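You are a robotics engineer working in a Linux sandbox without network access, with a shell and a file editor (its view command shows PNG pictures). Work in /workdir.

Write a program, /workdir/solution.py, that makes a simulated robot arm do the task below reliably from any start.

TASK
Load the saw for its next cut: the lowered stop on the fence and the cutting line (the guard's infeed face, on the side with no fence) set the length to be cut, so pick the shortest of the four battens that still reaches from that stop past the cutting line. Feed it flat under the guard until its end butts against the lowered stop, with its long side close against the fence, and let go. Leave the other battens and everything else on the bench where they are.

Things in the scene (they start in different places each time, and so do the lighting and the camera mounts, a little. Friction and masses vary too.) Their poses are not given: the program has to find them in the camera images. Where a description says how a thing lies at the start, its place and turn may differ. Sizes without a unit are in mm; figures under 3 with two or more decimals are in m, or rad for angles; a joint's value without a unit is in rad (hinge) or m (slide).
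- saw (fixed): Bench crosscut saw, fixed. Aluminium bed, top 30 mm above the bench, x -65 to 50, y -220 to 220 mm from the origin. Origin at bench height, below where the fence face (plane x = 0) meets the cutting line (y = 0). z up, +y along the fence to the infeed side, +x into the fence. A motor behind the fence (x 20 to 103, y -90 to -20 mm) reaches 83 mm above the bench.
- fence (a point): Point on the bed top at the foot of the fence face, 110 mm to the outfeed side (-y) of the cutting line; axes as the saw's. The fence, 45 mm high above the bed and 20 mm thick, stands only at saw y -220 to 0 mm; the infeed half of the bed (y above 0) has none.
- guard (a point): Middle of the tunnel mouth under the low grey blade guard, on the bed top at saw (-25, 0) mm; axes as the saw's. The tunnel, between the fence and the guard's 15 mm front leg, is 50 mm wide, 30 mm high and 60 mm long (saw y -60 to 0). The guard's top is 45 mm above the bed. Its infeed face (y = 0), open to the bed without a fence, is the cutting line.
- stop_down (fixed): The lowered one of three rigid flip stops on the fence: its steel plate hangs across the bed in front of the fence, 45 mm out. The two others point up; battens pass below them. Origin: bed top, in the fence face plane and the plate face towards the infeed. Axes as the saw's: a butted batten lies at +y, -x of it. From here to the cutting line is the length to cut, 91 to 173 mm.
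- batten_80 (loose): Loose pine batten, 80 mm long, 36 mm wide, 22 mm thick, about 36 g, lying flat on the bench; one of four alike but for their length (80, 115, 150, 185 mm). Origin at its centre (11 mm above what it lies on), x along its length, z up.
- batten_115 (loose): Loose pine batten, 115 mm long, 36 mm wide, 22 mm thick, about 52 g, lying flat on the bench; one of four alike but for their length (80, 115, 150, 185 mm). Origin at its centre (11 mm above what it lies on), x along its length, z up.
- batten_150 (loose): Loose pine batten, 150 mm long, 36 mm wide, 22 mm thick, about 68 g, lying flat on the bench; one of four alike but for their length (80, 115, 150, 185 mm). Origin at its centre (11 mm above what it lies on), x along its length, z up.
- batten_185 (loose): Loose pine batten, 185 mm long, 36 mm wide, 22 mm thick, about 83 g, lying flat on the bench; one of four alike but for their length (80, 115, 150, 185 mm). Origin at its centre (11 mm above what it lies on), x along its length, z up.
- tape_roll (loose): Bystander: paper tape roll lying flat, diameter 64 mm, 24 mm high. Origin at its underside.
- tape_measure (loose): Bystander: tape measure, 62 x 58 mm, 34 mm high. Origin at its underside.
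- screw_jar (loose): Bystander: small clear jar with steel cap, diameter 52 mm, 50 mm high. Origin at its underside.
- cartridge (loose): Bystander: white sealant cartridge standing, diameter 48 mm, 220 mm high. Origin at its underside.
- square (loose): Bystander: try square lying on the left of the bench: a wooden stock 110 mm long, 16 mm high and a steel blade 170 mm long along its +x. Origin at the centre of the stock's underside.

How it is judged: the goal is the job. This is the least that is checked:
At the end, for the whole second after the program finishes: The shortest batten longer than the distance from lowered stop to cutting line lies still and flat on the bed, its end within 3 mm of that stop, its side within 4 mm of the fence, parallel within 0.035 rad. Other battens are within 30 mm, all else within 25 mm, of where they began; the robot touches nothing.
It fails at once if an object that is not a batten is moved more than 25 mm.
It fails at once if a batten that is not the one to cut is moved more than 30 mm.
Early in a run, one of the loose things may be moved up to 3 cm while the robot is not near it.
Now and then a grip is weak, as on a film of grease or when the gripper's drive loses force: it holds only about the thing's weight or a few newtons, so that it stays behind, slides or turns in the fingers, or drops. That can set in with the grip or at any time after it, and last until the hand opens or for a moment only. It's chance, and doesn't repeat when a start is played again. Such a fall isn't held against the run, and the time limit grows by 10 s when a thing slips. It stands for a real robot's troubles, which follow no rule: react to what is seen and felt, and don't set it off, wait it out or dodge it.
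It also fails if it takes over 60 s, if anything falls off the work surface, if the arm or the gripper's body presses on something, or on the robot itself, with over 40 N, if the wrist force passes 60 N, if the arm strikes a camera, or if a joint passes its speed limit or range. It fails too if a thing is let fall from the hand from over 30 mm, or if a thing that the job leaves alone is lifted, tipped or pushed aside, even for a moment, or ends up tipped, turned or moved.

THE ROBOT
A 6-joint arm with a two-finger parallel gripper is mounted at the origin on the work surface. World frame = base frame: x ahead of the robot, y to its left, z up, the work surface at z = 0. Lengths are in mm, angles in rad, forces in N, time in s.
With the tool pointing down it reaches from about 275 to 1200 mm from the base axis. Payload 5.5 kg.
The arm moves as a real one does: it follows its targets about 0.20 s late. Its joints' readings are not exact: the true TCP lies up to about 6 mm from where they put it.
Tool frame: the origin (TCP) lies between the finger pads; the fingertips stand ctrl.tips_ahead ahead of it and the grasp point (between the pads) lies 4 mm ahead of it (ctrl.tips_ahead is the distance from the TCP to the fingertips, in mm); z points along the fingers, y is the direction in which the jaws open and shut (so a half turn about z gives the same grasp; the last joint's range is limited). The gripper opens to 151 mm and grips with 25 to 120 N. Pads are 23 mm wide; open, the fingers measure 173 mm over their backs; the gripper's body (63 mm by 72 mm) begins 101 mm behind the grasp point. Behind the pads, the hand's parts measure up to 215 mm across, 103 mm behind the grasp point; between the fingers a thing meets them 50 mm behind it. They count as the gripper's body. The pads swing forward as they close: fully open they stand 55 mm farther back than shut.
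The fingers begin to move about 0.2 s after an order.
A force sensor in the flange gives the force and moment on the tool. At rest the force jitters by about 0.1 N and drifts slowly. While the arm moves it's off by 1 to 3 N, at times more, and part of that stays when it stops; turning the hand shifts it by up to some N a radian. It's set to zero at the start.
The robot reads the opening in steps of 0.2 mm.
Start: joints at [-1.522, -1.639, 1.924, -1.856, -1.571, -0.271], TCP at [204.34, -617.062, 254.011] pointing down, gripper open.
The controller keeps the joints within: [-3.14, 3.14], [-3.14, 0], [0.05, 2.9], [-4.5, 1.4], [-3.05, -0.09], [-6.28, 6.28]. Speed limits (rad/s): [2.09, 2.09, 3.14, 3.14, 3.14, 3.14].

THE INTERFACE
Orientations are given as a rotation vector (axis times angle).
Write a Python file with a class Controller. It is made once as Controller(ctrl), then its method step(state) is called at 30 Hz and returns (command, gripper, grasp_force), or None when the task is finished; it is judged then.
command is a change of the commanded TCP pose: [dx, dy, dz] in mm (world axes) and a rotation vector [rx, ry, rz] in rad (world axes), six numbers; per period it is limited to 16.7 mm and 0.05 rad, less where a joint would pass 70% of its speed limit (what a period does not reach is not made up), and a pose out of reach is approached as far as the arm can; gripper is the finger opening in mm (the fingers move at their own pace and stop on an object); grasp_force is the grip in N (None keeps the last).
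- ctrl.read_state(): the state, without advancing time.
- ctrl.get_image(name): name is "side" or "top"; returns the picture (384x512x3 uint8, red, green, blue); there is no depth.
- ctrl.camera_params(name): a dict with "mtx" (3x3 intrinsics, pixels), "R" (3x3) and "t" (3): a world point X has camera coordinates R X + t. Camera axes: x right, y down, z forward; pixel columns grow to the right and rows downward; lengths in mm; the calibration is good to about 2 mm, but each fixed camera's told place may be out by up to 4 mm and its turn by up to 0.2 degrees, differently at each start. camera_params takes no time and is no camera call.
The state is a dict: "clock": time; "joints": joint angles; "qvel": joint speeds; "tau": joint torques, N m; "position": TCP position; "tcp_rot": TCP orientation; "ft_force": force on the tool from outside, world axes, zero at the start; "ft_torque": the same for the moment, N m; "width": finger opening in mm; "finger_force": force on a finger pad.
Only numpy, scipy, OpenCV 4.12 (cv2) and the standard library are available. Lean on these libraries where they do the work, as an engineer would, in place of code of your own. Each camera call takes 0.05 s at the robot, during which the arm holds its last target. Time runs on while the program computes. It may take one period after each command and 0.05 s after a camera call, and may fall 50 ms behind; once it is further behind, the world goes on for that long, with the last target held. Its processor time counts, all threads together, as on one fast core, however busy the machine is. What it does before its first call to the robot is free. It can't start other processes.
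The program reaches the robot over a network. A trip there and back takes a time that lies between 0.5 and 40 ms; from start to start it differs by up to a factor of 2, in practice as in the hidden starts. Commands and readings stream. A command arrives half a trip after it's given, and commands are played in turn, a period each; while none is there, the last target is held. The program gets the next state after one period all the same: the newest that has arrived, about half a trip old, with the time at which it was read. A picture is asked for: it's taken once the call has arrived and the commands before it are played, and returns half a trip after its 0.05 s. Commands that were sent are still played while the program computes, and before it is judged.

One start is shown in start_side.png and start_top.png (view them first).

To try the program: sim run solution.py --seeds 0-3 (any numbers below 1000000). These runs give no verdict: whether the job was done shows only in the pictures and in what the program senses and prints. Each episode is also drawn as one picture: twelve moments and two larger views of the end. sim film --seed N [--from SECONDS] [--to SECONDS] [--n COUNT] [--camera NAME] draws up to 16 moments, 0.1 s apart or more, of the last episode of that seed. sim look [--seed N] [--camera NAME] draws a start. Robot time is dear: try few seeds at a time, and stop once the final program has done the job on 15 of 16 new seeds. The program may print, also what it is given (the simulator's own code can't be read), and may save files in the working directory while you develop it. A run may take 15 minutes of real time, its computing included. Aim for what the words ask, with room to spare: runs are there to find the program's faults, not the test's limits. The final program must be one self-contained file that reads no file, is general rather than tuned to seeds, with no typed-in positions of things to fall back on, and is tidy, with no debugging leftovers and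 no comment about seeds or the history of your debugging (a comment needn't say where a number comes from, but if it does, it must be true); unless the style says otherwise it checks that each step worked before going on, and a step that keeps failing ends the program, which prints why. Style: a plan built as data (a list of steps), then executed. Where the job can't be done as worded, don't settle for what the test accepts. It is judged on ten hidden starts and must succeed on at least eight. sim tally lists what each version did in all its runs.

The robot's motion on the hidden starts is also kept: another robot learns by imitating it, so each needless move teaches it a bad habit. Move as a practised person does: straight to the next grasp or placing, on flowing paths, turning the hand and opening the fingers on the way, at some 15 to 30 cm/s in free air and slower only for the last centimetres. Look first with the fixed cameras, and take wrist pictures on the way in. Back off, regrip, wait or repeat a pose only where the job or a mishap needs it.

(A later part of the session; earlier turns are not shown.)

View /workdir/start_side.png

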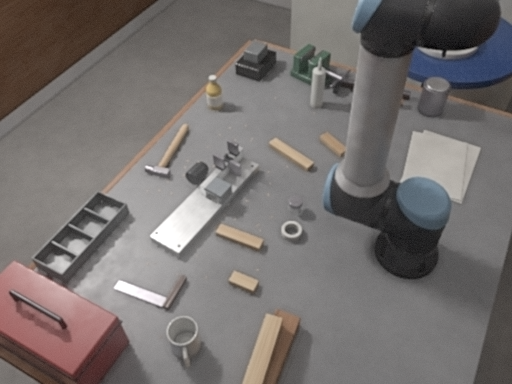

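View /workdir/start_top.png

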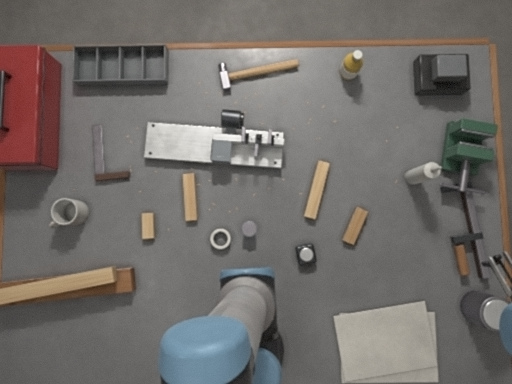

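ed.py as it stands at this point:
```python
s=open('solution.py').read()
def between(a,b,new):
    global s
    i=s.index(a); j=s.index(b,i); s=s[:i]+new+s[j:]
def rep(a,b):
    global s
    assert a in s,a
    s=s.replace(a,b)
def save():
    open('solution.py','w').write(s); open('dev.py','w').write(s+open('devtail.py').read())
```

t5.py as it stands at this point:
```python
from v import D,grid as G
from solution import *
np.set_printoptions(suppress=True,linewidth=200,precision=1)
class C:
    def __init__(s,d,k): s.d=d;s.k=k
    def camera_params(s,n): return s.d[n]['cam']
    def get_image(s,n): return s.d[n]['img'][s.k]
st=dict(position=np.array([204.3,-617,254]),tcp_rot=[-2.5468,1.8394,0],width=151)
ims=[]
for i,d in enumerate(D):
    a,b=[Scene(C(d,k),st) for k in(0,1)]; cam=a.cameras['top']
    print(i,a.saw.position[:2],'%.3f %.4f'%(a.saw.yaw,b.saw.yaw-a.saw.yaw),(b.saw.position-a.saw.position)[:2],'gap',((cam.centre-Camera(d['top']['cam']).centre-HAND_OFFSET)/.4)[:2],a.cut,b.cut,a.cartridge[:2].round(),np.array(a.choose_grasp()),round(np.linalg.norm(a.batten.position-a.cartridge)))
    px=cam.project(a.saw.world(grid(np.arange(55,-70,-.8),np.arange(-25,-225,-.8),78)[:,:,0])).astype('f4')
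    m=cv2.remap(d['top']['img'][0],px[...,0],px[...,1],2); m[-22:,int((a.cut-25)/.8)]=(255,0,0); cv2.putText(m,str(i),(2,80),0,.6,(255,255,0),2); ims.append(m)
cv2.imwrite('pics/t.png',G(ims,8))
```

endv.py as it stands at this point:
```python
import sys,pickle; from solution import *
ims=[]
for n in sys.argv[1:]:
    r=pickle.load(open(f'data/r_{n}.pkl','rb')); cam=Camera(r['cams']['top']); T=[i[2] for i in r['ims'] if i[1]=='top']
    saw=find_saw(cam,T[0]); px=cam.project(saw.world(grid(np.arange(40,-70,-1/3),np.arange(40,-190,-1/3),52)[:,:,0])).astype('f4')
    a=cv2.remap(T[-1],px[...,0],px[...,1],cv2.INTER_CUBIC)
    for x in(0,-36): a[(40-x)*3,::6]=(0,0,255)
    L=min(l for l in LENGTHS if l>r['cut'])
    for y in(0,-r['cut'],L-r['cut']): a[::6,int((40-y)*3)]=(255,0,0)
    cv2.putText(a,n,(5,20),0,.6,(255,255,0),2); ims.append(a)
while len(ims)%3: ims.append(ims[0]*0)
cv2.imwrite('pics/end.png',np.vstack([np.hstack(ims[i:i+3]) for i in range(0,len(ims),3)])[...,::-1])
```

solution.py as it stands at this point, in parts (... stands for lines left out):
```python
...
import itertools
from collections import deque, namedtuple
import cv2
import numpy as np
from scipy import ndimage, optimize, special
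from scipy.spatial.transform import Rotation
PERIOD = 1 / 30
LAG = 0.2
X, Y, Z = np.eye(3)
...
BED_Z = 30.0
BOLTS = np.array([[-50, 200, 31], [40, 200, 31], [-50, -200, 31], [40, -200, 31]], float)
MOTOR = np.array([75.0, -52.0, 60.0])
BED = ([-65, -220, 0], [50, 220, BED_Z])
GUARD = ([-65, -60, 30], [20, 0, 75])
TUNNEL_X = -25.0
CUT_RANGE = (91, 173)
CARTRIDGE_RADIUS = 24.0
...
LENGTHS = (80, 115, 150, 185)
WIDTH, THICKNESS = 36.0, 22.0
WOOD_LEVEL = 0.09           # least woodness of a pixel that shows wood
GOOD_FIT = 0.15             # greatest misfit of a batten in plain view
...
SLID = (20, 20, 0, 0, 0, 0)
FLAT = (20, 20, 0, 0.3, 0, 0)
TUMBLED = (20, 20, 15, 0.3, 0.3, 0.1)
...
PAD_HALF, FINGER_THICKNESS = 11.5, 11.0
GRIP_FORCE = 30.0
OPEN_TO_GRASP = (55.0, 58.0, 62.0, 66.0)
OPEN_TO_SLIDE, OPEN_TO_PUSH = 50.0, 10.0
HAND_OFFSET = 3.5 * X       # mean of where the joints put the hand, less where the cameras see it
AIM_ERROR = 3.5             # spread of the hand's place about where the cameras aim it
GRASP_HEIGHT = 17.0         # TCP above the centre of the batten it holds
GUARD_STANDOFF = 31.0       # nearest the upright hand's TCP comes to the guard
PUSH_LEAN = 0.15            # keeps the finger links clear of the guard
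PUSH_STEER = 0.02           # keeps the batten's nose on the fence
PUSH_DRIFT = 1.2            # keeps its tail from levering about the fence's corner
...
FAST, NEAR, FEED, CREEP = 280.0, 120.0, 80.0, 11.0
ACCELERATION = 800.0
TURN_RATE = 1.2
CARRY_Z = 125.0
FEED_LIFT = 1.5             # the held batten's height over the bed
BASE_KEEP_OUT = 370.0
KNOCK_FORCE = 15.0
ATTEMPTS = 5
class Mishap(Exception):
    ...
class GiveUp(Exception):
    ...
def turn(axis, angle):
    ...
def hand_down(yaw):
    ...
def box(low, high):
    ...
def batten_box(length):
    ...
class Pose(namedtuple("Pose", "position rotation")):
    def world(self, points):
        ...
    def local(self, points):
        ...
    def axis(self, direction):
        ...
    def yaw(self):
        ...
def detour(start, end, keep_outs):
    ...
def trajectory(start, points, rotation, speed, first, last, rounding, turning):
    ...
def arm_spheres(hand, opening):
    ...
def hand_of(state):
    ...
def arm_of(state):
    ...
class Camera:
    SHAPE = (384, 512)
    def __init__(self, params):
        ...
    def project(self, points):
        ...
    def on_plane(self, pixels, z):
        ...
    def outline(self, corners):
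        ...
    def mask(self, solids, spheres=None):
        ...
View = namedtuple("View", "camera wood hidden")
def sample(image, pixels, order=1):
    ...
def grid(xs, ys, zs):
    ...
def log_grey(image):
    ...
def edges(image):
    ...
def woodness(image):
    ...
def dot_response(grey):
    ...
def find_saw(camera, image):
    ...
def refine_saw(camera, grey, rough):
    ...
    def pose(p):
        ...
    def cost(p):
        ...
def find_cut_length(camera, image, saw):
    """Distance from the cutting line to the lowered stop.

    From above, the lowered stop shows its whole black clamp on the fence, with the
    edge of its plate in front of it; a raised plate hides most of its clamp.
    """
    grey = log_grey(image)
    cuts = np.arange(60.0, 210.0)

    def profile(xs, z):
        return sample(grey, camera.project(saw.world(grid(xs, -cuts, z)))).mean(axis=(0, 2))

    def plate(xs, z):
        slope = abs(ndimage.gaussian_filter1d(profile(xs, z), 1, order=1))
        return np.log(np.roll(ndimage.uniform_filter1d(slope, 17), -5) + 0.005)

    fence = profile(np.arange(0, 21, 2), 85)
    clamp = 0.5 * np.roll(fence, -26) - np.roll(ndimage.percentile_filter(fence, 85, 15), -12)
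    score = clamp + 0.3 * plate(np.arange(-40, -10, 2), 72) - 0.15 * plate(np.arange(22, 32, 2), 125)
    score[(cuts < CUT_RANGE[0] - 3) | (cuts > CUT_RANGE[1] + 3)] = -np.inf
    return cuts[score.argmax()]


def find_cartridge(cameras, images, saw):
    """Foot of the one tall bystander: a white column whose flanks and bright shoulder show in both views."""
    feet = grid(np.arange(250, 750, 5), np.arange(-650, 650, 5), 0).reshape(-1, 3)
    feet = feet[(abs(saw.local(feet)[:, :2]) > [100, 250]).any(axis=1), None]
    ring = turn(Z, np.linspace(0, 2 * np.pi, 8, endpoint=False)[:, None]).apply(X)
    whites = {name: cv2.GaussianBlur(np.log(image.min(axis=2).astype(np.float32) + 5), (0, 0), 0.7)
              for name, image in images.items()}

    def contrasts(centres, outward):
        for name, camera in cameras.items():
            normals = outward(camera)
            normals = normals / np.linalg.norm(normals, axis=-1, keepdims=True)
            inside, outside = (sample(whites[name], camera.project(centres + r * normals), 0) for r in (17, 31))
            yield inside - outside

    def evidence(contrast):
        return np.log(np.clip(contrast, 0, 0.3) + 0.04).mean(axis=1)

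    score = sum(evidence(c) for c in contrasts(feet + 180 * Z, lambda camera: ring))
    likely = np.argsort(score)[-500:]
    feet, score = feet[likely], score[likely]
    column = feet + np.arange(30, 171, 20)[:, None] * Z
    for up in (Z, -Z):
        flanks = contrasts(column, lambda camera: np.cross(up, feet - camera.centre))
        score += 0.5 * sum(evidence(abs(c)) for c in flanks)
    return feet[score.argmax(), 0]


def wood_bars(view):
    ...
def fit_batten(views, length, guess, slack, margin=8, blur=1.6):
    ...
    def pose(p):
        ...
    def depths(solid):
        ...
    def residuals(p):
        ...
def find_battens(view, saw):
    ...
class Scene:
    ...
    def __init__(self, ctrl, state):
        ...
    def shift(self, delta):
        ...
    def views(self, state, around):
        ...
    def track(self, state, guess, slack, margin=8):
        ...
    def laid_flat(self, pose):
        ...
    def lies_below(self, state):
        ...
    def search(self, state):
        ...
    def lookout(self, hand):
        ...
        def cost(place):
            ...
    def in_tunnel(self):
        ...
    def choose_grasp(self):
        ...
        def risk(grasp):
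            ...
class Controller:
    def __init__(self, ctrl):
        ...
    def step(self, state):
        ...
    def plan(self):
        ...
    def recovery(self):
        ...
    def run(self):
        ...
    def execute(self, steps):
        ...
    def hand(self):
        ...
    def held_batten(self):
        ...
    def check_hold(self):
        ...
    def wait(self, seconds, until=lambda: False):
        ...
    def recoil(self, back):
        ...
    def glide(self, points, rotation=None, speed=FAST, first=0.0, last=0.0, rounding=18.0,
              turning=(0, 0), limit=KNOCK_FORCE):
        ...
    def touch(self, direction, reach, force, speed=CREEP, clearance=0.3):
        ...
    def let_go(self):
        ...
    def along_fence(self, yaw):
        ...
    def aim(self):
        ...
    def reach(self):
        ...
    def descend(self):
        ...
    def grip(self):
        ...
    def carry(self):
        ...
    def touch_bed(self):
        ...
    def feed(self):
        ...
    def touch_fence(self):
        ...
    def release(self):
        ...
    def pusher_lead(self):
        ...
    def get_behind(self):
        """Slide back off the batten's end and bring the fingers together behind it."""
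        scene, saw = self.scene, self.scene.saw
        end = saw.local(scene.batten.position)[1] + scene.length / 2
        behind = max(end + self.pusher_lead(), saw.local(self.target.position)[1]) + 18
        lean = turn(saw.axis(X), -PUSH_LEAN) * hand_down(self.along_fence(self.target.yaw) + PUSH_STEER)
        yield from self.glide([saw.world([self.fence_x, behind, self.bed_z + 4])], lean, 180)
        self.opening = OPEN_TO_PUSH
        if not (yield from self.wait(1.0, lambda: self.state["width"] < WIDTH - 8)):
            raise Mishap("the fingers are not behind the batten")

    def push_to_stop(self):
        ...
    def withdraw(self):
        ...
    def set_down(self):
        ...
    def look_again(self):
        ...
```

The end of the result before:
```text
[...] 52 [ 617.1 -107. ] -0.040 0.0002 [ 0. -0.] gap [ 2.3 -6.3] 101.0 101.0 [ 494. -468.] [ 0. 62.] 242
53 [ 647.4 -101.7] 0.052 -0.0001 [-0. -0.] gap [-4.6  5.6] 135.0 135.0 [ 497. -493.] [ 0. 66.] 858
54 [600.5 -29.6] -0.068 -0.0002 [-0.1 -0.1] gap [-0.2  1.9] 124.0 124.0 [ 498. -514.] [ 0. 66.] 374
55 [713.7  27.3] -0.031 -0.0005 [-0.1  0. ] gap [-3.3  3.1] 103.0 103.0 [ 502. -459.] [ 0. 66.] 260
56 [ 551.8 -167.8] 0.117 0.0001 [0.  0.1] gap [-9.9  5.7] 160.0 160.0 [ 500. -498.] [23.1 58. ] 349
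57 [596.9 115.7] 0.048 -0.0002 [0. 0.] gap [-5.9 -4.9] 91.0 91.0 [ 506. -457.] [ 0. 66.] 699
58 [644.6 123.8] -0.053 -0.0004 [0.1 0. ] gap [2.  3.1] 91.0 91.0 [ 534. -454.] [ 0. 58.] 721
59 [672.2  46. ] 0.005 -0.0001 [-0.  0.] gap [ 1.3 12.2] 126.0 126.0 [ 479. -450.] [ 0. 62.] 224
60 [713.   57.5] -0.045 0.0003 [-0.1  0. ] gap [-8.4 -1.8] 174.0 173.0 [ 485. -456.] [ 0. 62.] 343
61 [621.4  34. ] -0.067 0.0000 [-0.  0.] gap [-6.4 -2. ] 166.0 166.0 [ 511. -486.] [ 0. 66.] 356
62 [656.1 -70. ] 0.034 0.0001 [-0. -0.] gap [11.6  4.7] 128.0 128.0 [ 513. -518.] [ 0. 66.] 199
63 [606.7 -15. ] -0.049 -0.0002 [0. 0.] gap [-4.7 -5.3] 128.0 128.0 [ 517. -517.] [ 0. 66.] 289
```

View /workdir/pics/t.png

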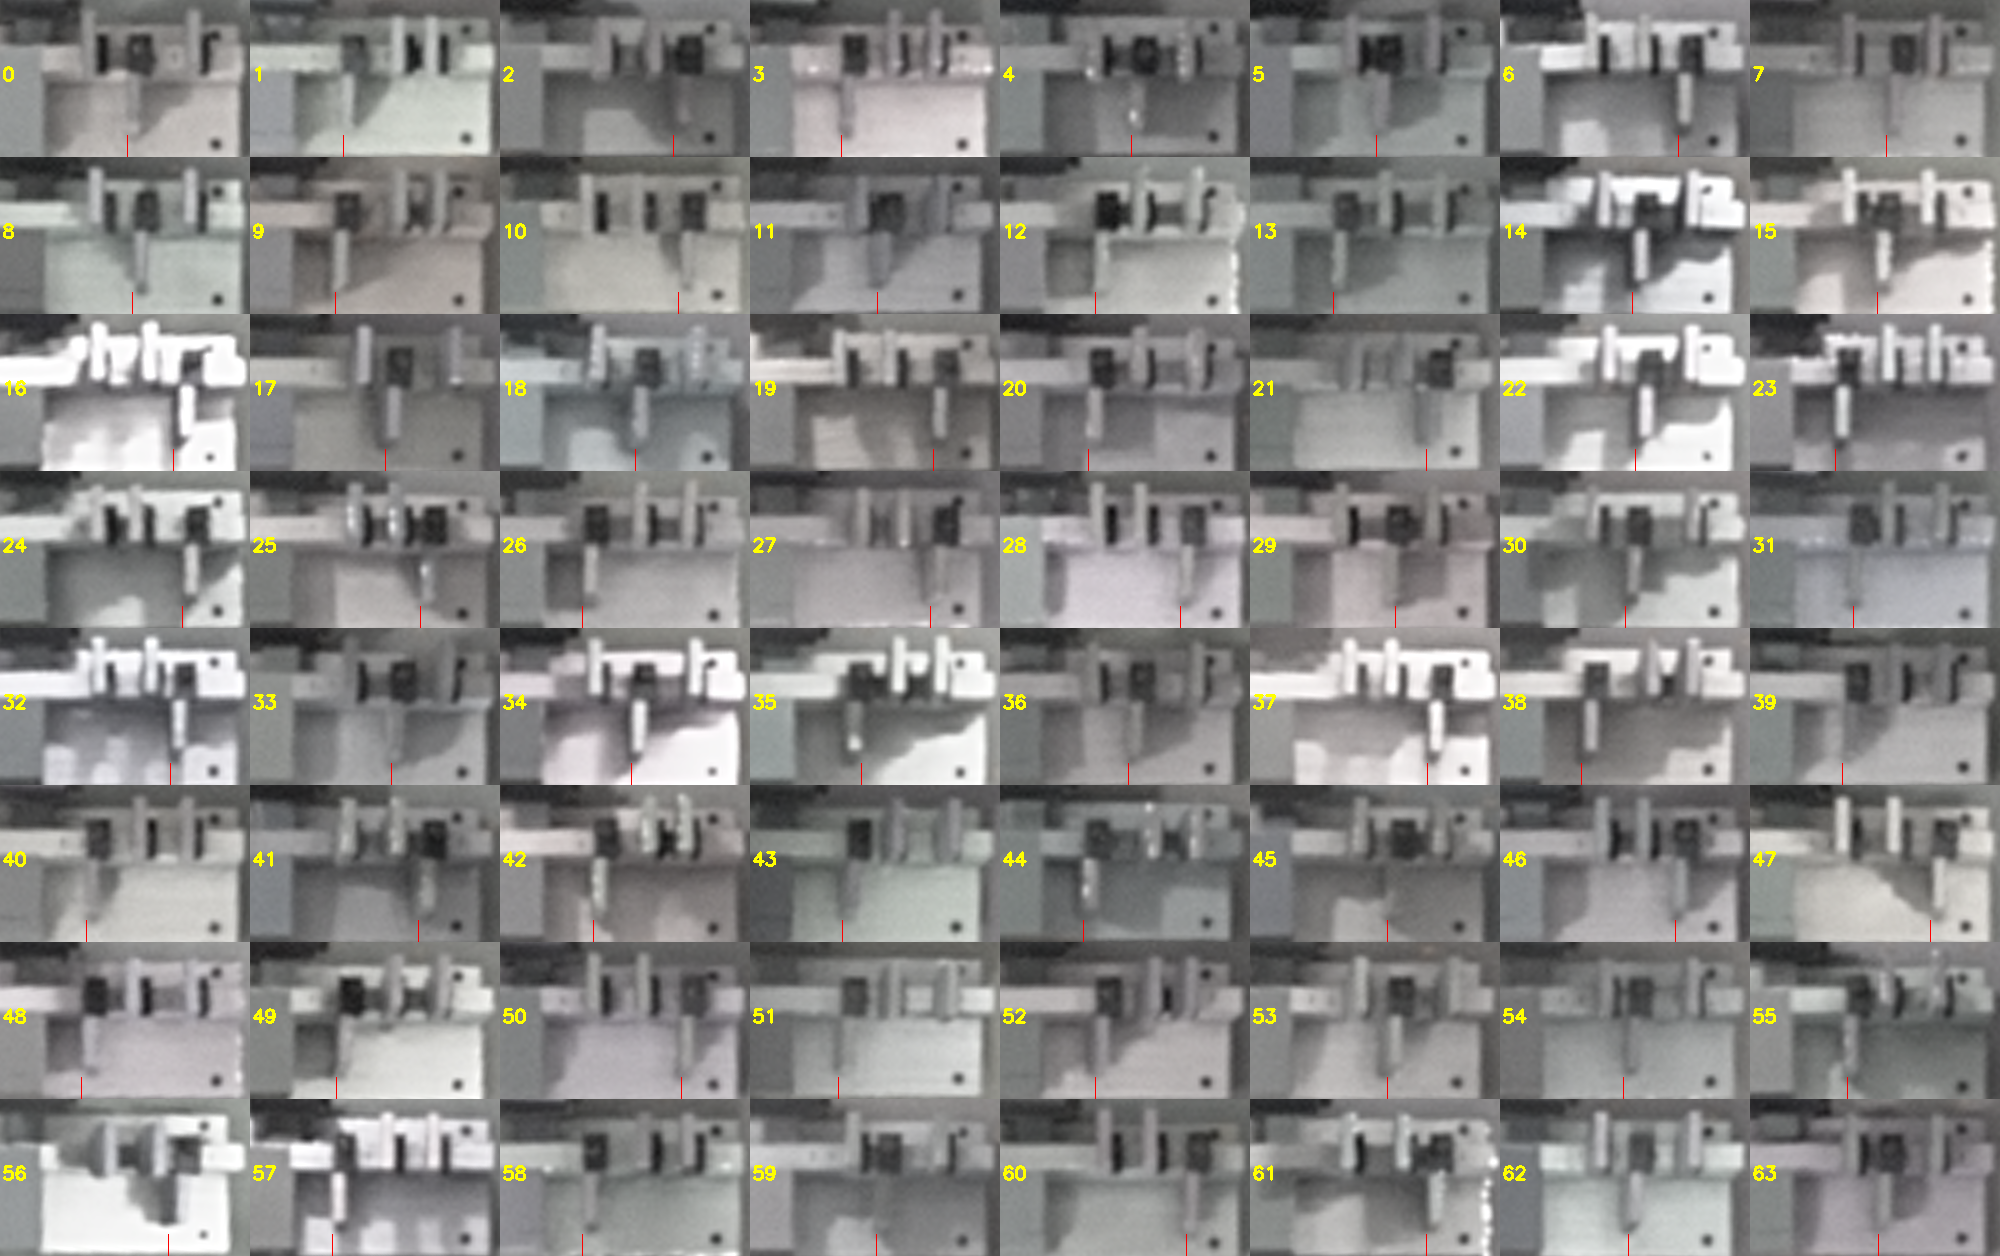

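```bash
cd /workdir; python3 - <<'E'
from ed import *
rep('''    score = clamp + 0.3 * plate(np.arange(-40, -10, 2), 72) - 0.15 * plate(np.arange(22, 32, 2), 125)
''','''    lowered, raised = profile(np.arange(-40, -10, 2), 72), profile(np.arange(22, 32, 2), 125)
    gleam = np.roll(lowered, -5) - np.maximum(np.roll(lowered, 3), np.roll(lowered, -13))
    score = clamp + 0.7 * np.maximum(gleam, -0.1) + 0.3 * plate(lowered) - 0.15 * plate(raised)
''')
rep("def plate(xs, z):","def plate(levels):"); rep("gaussian_filter1d(profile(xs, z), 1","gaussian_filter1d(levels, 1")
rep("fence = profile(np.arange(0, 21, 2), 85)","fence = profile(np.arange(2, 23, 2), 85)")
rep('''    feet = feet[(abs(saw.local(feet)[:, :2]) > [100, 250]).any(axis=1), None]
''','''    off_saw = (abs(saw.local(feet)[:, :2]) > [100, 250]).any(axis=1)
    feet = feet[off_saw & (np.linalg.norm(feet, axis=1) > BASE_KEEP_OUT), None]
''')
rep("self.pusher_lead(), saw.local(self.target.position)[1]) + 18","self.pusher_lead(), saw.local(self.target.position)[1]) + 20")
save()
E
python3 t5.py > o5.txt; python3 - <<'E'
import re
R=[re.search(r'^(\d+) .*gap \[.*?\] (\S+) (\S+) \[(.*?)\]',l).groups() for l in open('/workdir/o5.txt')]
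print(sorted((int(float(r[1])),int(r[0])) for r in R)); print([r for r in R if abs(float(r[1])-float(r[2]))>2 or not -540<float(r[3].split()[1])<-430])
E
F='withdraw|get_behind|printed|drawn|reach|carry  |descend|touch_bed'; for k in 20-22 25 27; do sim run dev.py --seeds $k; done >o.txt; grep -vE "$F" o.txt; python3 endv.py $(awk '/saved/{print $2}' o.txt) 677_21
```

View /workdir/pics/end.png

```text
[(90, 48), (90, 57), (91, 58), (92, 13), (92, 26), (92, 38), (92, 44), (93, 9), (93, 23), (94, 40), (94, 49), (95, 20), (96, 51), (97, 3), (99, 1), (99, 39), (99, 42), (99, 43), (101, 12), (101, 55), (102, 52), (103, 35), (106, 31), (125, 54), (126, 5), (126, 30), (126, 59), (127, 11), (127, 15), (128, 0), (128, 36), (128, 62), (128, 63), (129, 4), (130, 34), (131, 8), (133, 14), (133, 18), (135, 7), (135, 17), (135, 45), (136, 22), (136, 53), (137, 33), (141, 29), (160, 56), (161, 25), (161, 41), (162, 32), (164, 16), (164, 46), (165, 2), (166, 21), (167, 61), (168, 6), (168, 10), (168, 37), (169, 27), (170, 28), (170, 47), (170, 50), (172, 19), (172, 24), (174, 60)]
[('27', '169.0', '170.0', '405. -17.')]
seed 20: ran (17.37 s, 0.22 s of it while the program computed)
  peaks (forces smoothed over 0.04 s; joint_speed as a share of its limit): {'wrist_N': 13.34, 'joint_speed': 0.33}
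    cut length 135 mm: loading the 150 mm batten
      3.80 grip         [-294.1 -189.    28. ] w 34.6 ff 31 dF 22.0 first touch w 35
      8.86 feed         [-23.   31.   60.5] w 34.6 ff 30 dF 16.3 (1, array([ 0.6, -0.6,  0. ]), 0.024)
      9.59 touch_fence  [-18.6  31.1  60.4] w 34.6 ff 31 dF 6.1
      9.86 release      [-18.6  31.1  60.4] w 41.0 ff 0 dF 7.0 (1, array([-1.8, -1.1,  0. ]), 0.023)
      13.26 push_to_stop [-19.8  36.9  63. ] w 10.0 ff 8 dF 16.4 end err 0.4 stop err 7.2 lever -6
    the saw is loaded
    CHECK [0.4 0.4 0. ] 0.006 0.021
    CHECK [ 10.3 -14.3   0. ] -0.13 0.097
    saved 672_-77
seed 21: ran (18.87 s, 0.24 s of it while the program computed)
  peaks (forces smoothed over 0.04 s; joint_speed as a share of its limit): {'wrist_N': 15.92, 'joint_speed': 0.38}
    cut length 172 mm: loading the 185 mm batten
      3.52 grip         [-185.  -471.9   28. ] w 34.6 ff 31 dF 22.4 first touch w 36
      9.63 feed         [-23.   31.   60.4] w 34.6 ff 30 dF 20.4 (1, array([ -3.4, -11.7,   0. ]), 0.021) (1, array([ 0.2, -1. ,  0. ]), 0.016)
      10.27 touch_fence  [-19.8  31.1  60.3] w 34.6 ff 31 dF 7.4
      10.53 release      [-19.8  31.1  60.3] w 39.7 ff 0 dF 7.0 (1, array([-3.7, -9.5,  0. ]), 0.031) (1, array([-0. , -0.9,  0. ]), 0.025)
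      14.72 push_to_stop [-21.   26.5  62.8] w 10.0 ff 8 dF 16.0 end err 1.1 stop err -1.2 lever -7
    the saw is loaded
    CHECK [-1.1  2.1  0. ] 0.011 0.027
    CHECK [ 6.4 -9.8  0. ] -0.063 0.08
    saved 621_94
seed 22: ran (17.76 s, 0.22 s of it while the program computed)
  peaks (forces smoothed over 0.04 s; joint_speed as a share of its limit): {'wrist_N': 13.94, 'joint_speed': 0.31}
    cut length 133 mm: loading the 150 mm batten
      4.85 grip         [-172.2  121.3   28. ] w 34.6 ff 31 dF 16.9 first touch w 35
      9.05 feed         [-23.   31.   60.4] w 34.6 ff 30 dF 17.5 (1, array([-2.8,  1.7,  0. ]), 0.032)
      9.75 touch_fence  [-19.1  31.1  60.3] w 34.6 ff 31 dF 8.1
      10.02 release      [-19.1  31.1  60.3] w 41.0 ff 0 dF 8.4 (1, array([-2.8,  1.7,  0. ]), 0.031)
      13.65 push_to_stop [-20.3  35.3  62.9] w 10.0 ff 7 dF 15.8 end err 2.7 stop err 3.6 lever -10
    the saw is loaded
    CHECK [ 0.8 -0.3  0. ] 0.013 0.024
    CHECK [  3.6 -10.    0. ] -0.054 0.127
    saved 674_-91
3 run
seed 25: ran (17.38 s, 0.21 s of it while the program computed)
  peaks (forces smoothed over 0.04 s; joint_speed as a share of its limit): {'wrist_N': 12.68, 'joint_speed': 0.4}
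    cut length 136 mm: loading the 150 mm batten
      3.60 grip         [-223.6 -266.1   28. ] w 34.8 ff 30 dF 21.8 first touch w 35
      8.78 feed         [-23.   31.   60.4] w 34.6 ff 30 dF 17.2 (1, array([-6.6, -9.6,  0. ]), 0.085) (1, array([ 0.8, -0.9,  0. ]), 0.104)
      9.38 touch_fence  [-20.1  31.1  60.3] w 34.6 ff 30 dF 5.0
      9.64 release      [-20.1  31.1  60.3] w 41.0 ff 0 dF 5.0 (1, array([-4.2, -9.5,  0. ]), 0.069) (1, array([-0.,  0.,  0.]), 0.068)
      13.24 push_to_stop [-21.3  30.3  62.9] w 10.0 ff 7 dF 15.1 end err 5.2 stop err 1.6 lever -2
    the saw is loaded
    CHECK [ 0.1 -0.4  0. ] 0.018 0.033
    CHECK [  4.7 -21.3   0. ] -0.006 0.039
    saved 673_-91
1 run
seed 27: ran (17.76 s, 0.28 s of it while the program computed)
  peaks (forces smoothed over 0.04 s; joint_speed as a share of its limit): {'wrist_N': 14.76, 'joint_speed': 0.52}
    cut length 93 mm: loading the 115 mm batten
      4.21 grip         [-175.3 -221.3   28. ] w 34.8 ff 30 dF 21.2 first touch w 35
    7.2 s: the batten has shifted in the fingers; gripping it afresh
      9.65 feed         [-23.   31.   59.9] w 34.6 ff 31 dF 6.1 (1, array([-1.2, -6.7,  0. ]), 0.029)
      10.32 touch_fence  [-19.3  31.1  59.9] w 34.6 ff 31 dF 6.2
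      10.58 release      [-19.3  31.1  59.9] w 41.0 ff 0 dF 5.7 (1, array([-2.8, -7.5,  0. ]), 0.026)
      13.72 push_to_stop [-20.5  39.8  62.4] w 10.0 ff 7 dF 14.2 end err 7.5 stop err 3.1 lever -4
    the saw is loaded
    CHECK [-1.  0.  0.] 0.005 0.05
    saved 661_22
1 run
```

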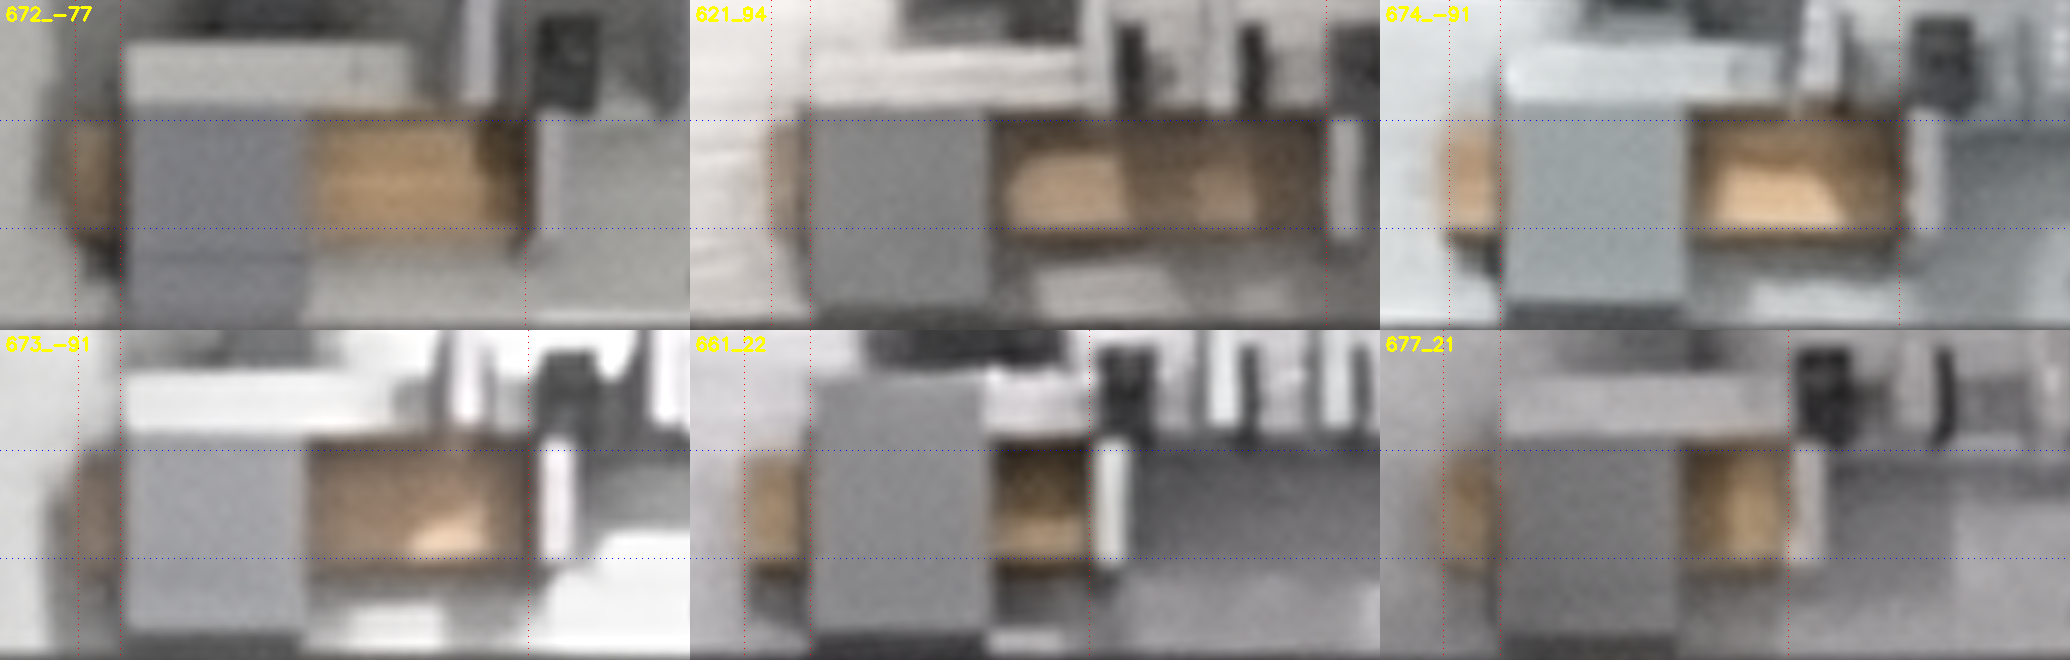

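```bash
cd /workdir; grep -A7 'seed 21: ran' o.txt | tail -4; cat > t6.py <<'E'
import glob,pickle; from solution import *
exec(open('t3.py').read().split('A=[]')[0])
import os
A=[];B=[]
t0=os.path.getmtime('data/r_680_172.pkl')-20
for f in sorted(glob.glob('data/r_*'),key=os.path.getmtime):
    r=pickle.load(open(f,'rb')); L=lambda n:np.array([l[1] for l in r['log'] if l[0]==n])
    P=L('push_to_stop')
    if not len(P) or len(L('set_down')) or len(L('touch_bed'))>40: continue
    c=C(r); sc=Scene(c,r['ims'][0][3]); S=lambda n:[i[3] for i in r['ims'] if i[0]==n][0]
    c.step='descend'; sc.track(S('descend'),sc.batten,FLAT,14)
    g=L('grip')[-1,4:7]; hp,hf=hand_of(S('descend')),hand_of(S('feed'))
    ax=hp.axis(X)*np.sign(hf.axis(X)[1]); planned=(sc.batten.position-g)@ax
    y0=sc.saw.local(P[P[:,14]>0.003][0,4:7])[1]; true=y0+1-14.7-sc.length/2-31
    if abs(true)>40: continue
    print(f[7:-4],g[:2],ax[:2],'hand err along %.1f'%(planned-true)); A.append([ax[0],ax[1],ax[1]*g[1]/350]);B.append(planned-true)
x=np.linalg.lstsq(A,B)[0]; print(x,np.sqrt(np.mean(np.square(B))),np.std(B-A@x))
E
python3 t6.py
```

```text
      2.14 reach        [-181.7 -477.    93. ] w 66.1 ff 0 dF 2.2
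      2.96 descend      [-185.  -471.9   28. ] w 66.1 ff 0 dF 2.1 (1, array([-2.7,  5.4,  0. ]), 0.014)
      3.52 grip         [-185.  -471.9   28. ] w 34.6 ff 31 dF 22.4 first touch w 36
      7.12 carry        [-25.  117.1  64. ] w 34.6 ff 30 dF 12.1
542_145 [ 450.73 -328.45] [-0.57  0.82] hand err along 6.8
709_65 [471.71 439.81] [0.6 0.8] hand err along -0.3
701_-5 [ 395.79 -337.04] [-0.47  0.88] hand err along 4.6
532_46 [ 326.35 -352.82] [-0.56  0.83] hand err along -0.3
615_18 [ 427.72 -328.6 ] [1.   0.01] hand err along -0.5
570_-36 [ 426.17 -315.65] [0.18 0.98] hand err along -4.5
645_-22 [ 334.29 -265.08] [-0.87  0.49] hand err along -2.6
624_32 [418.97 335.37] [-0.54  0.84] hand err along -1.6
678_-27 [ 414.88 -159.38] [0.02 1.  ] hand err along 10.1
583_-95 [ 394.56 -202.53] [-0.23  0.97] hand err along 2.8
579_108 [427.42 355.93] [-0.72  0.7 ] hand err along 1.0
710_14 [ 436.96 -184.84] [0.99 0.16] hand err along 1.8
663_51 [378.24 229.62] [-0.85  0.52] hand err along -1.7
673_124 [402.54 153.15] [-0.05  1.  ] hand err along 1.0
606_98 [ 459.19 -308.68] [0.93 0.38] hand err along -1.5
710_50 [524.77 183.1 ] [0.55 0.83] hand err along -3.7
680_172 [523.53 129.97] [-0.12  0.99] hand err along -6.3
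666_51 [381.18 230.23] [-0.85  0.52] hand err along 0.0
653_-49 [ 424.34 -142.1 ] [-0.94  0.33] hand err along 0.1
702_-53 [ 464.03 -331.97] [0.37 0.93] hand err along -1.7
677_21 [ 493.69 -346.  ] [0.41 0.91] hand err along 3.2
597_-83 [447.74 221.56] [-0.93  0.38] hand err along 1.7
672_-77 [ 380.78 -268.88] [-0.5   0.87] hand err along -2.8
674_-91 [496.16  23.64] [0.08 1.  ] hand err along -5.7
621_94 [ 388.98 -357.04] [-0.74  0.67] hand err along 8.6
673_-91 [ 436.84 -351.15] [-0.74  0.67] hand err along 3.3
[-1.18 -0.33 -2.35] 3.9756796405582726 3.6392221058937855
```

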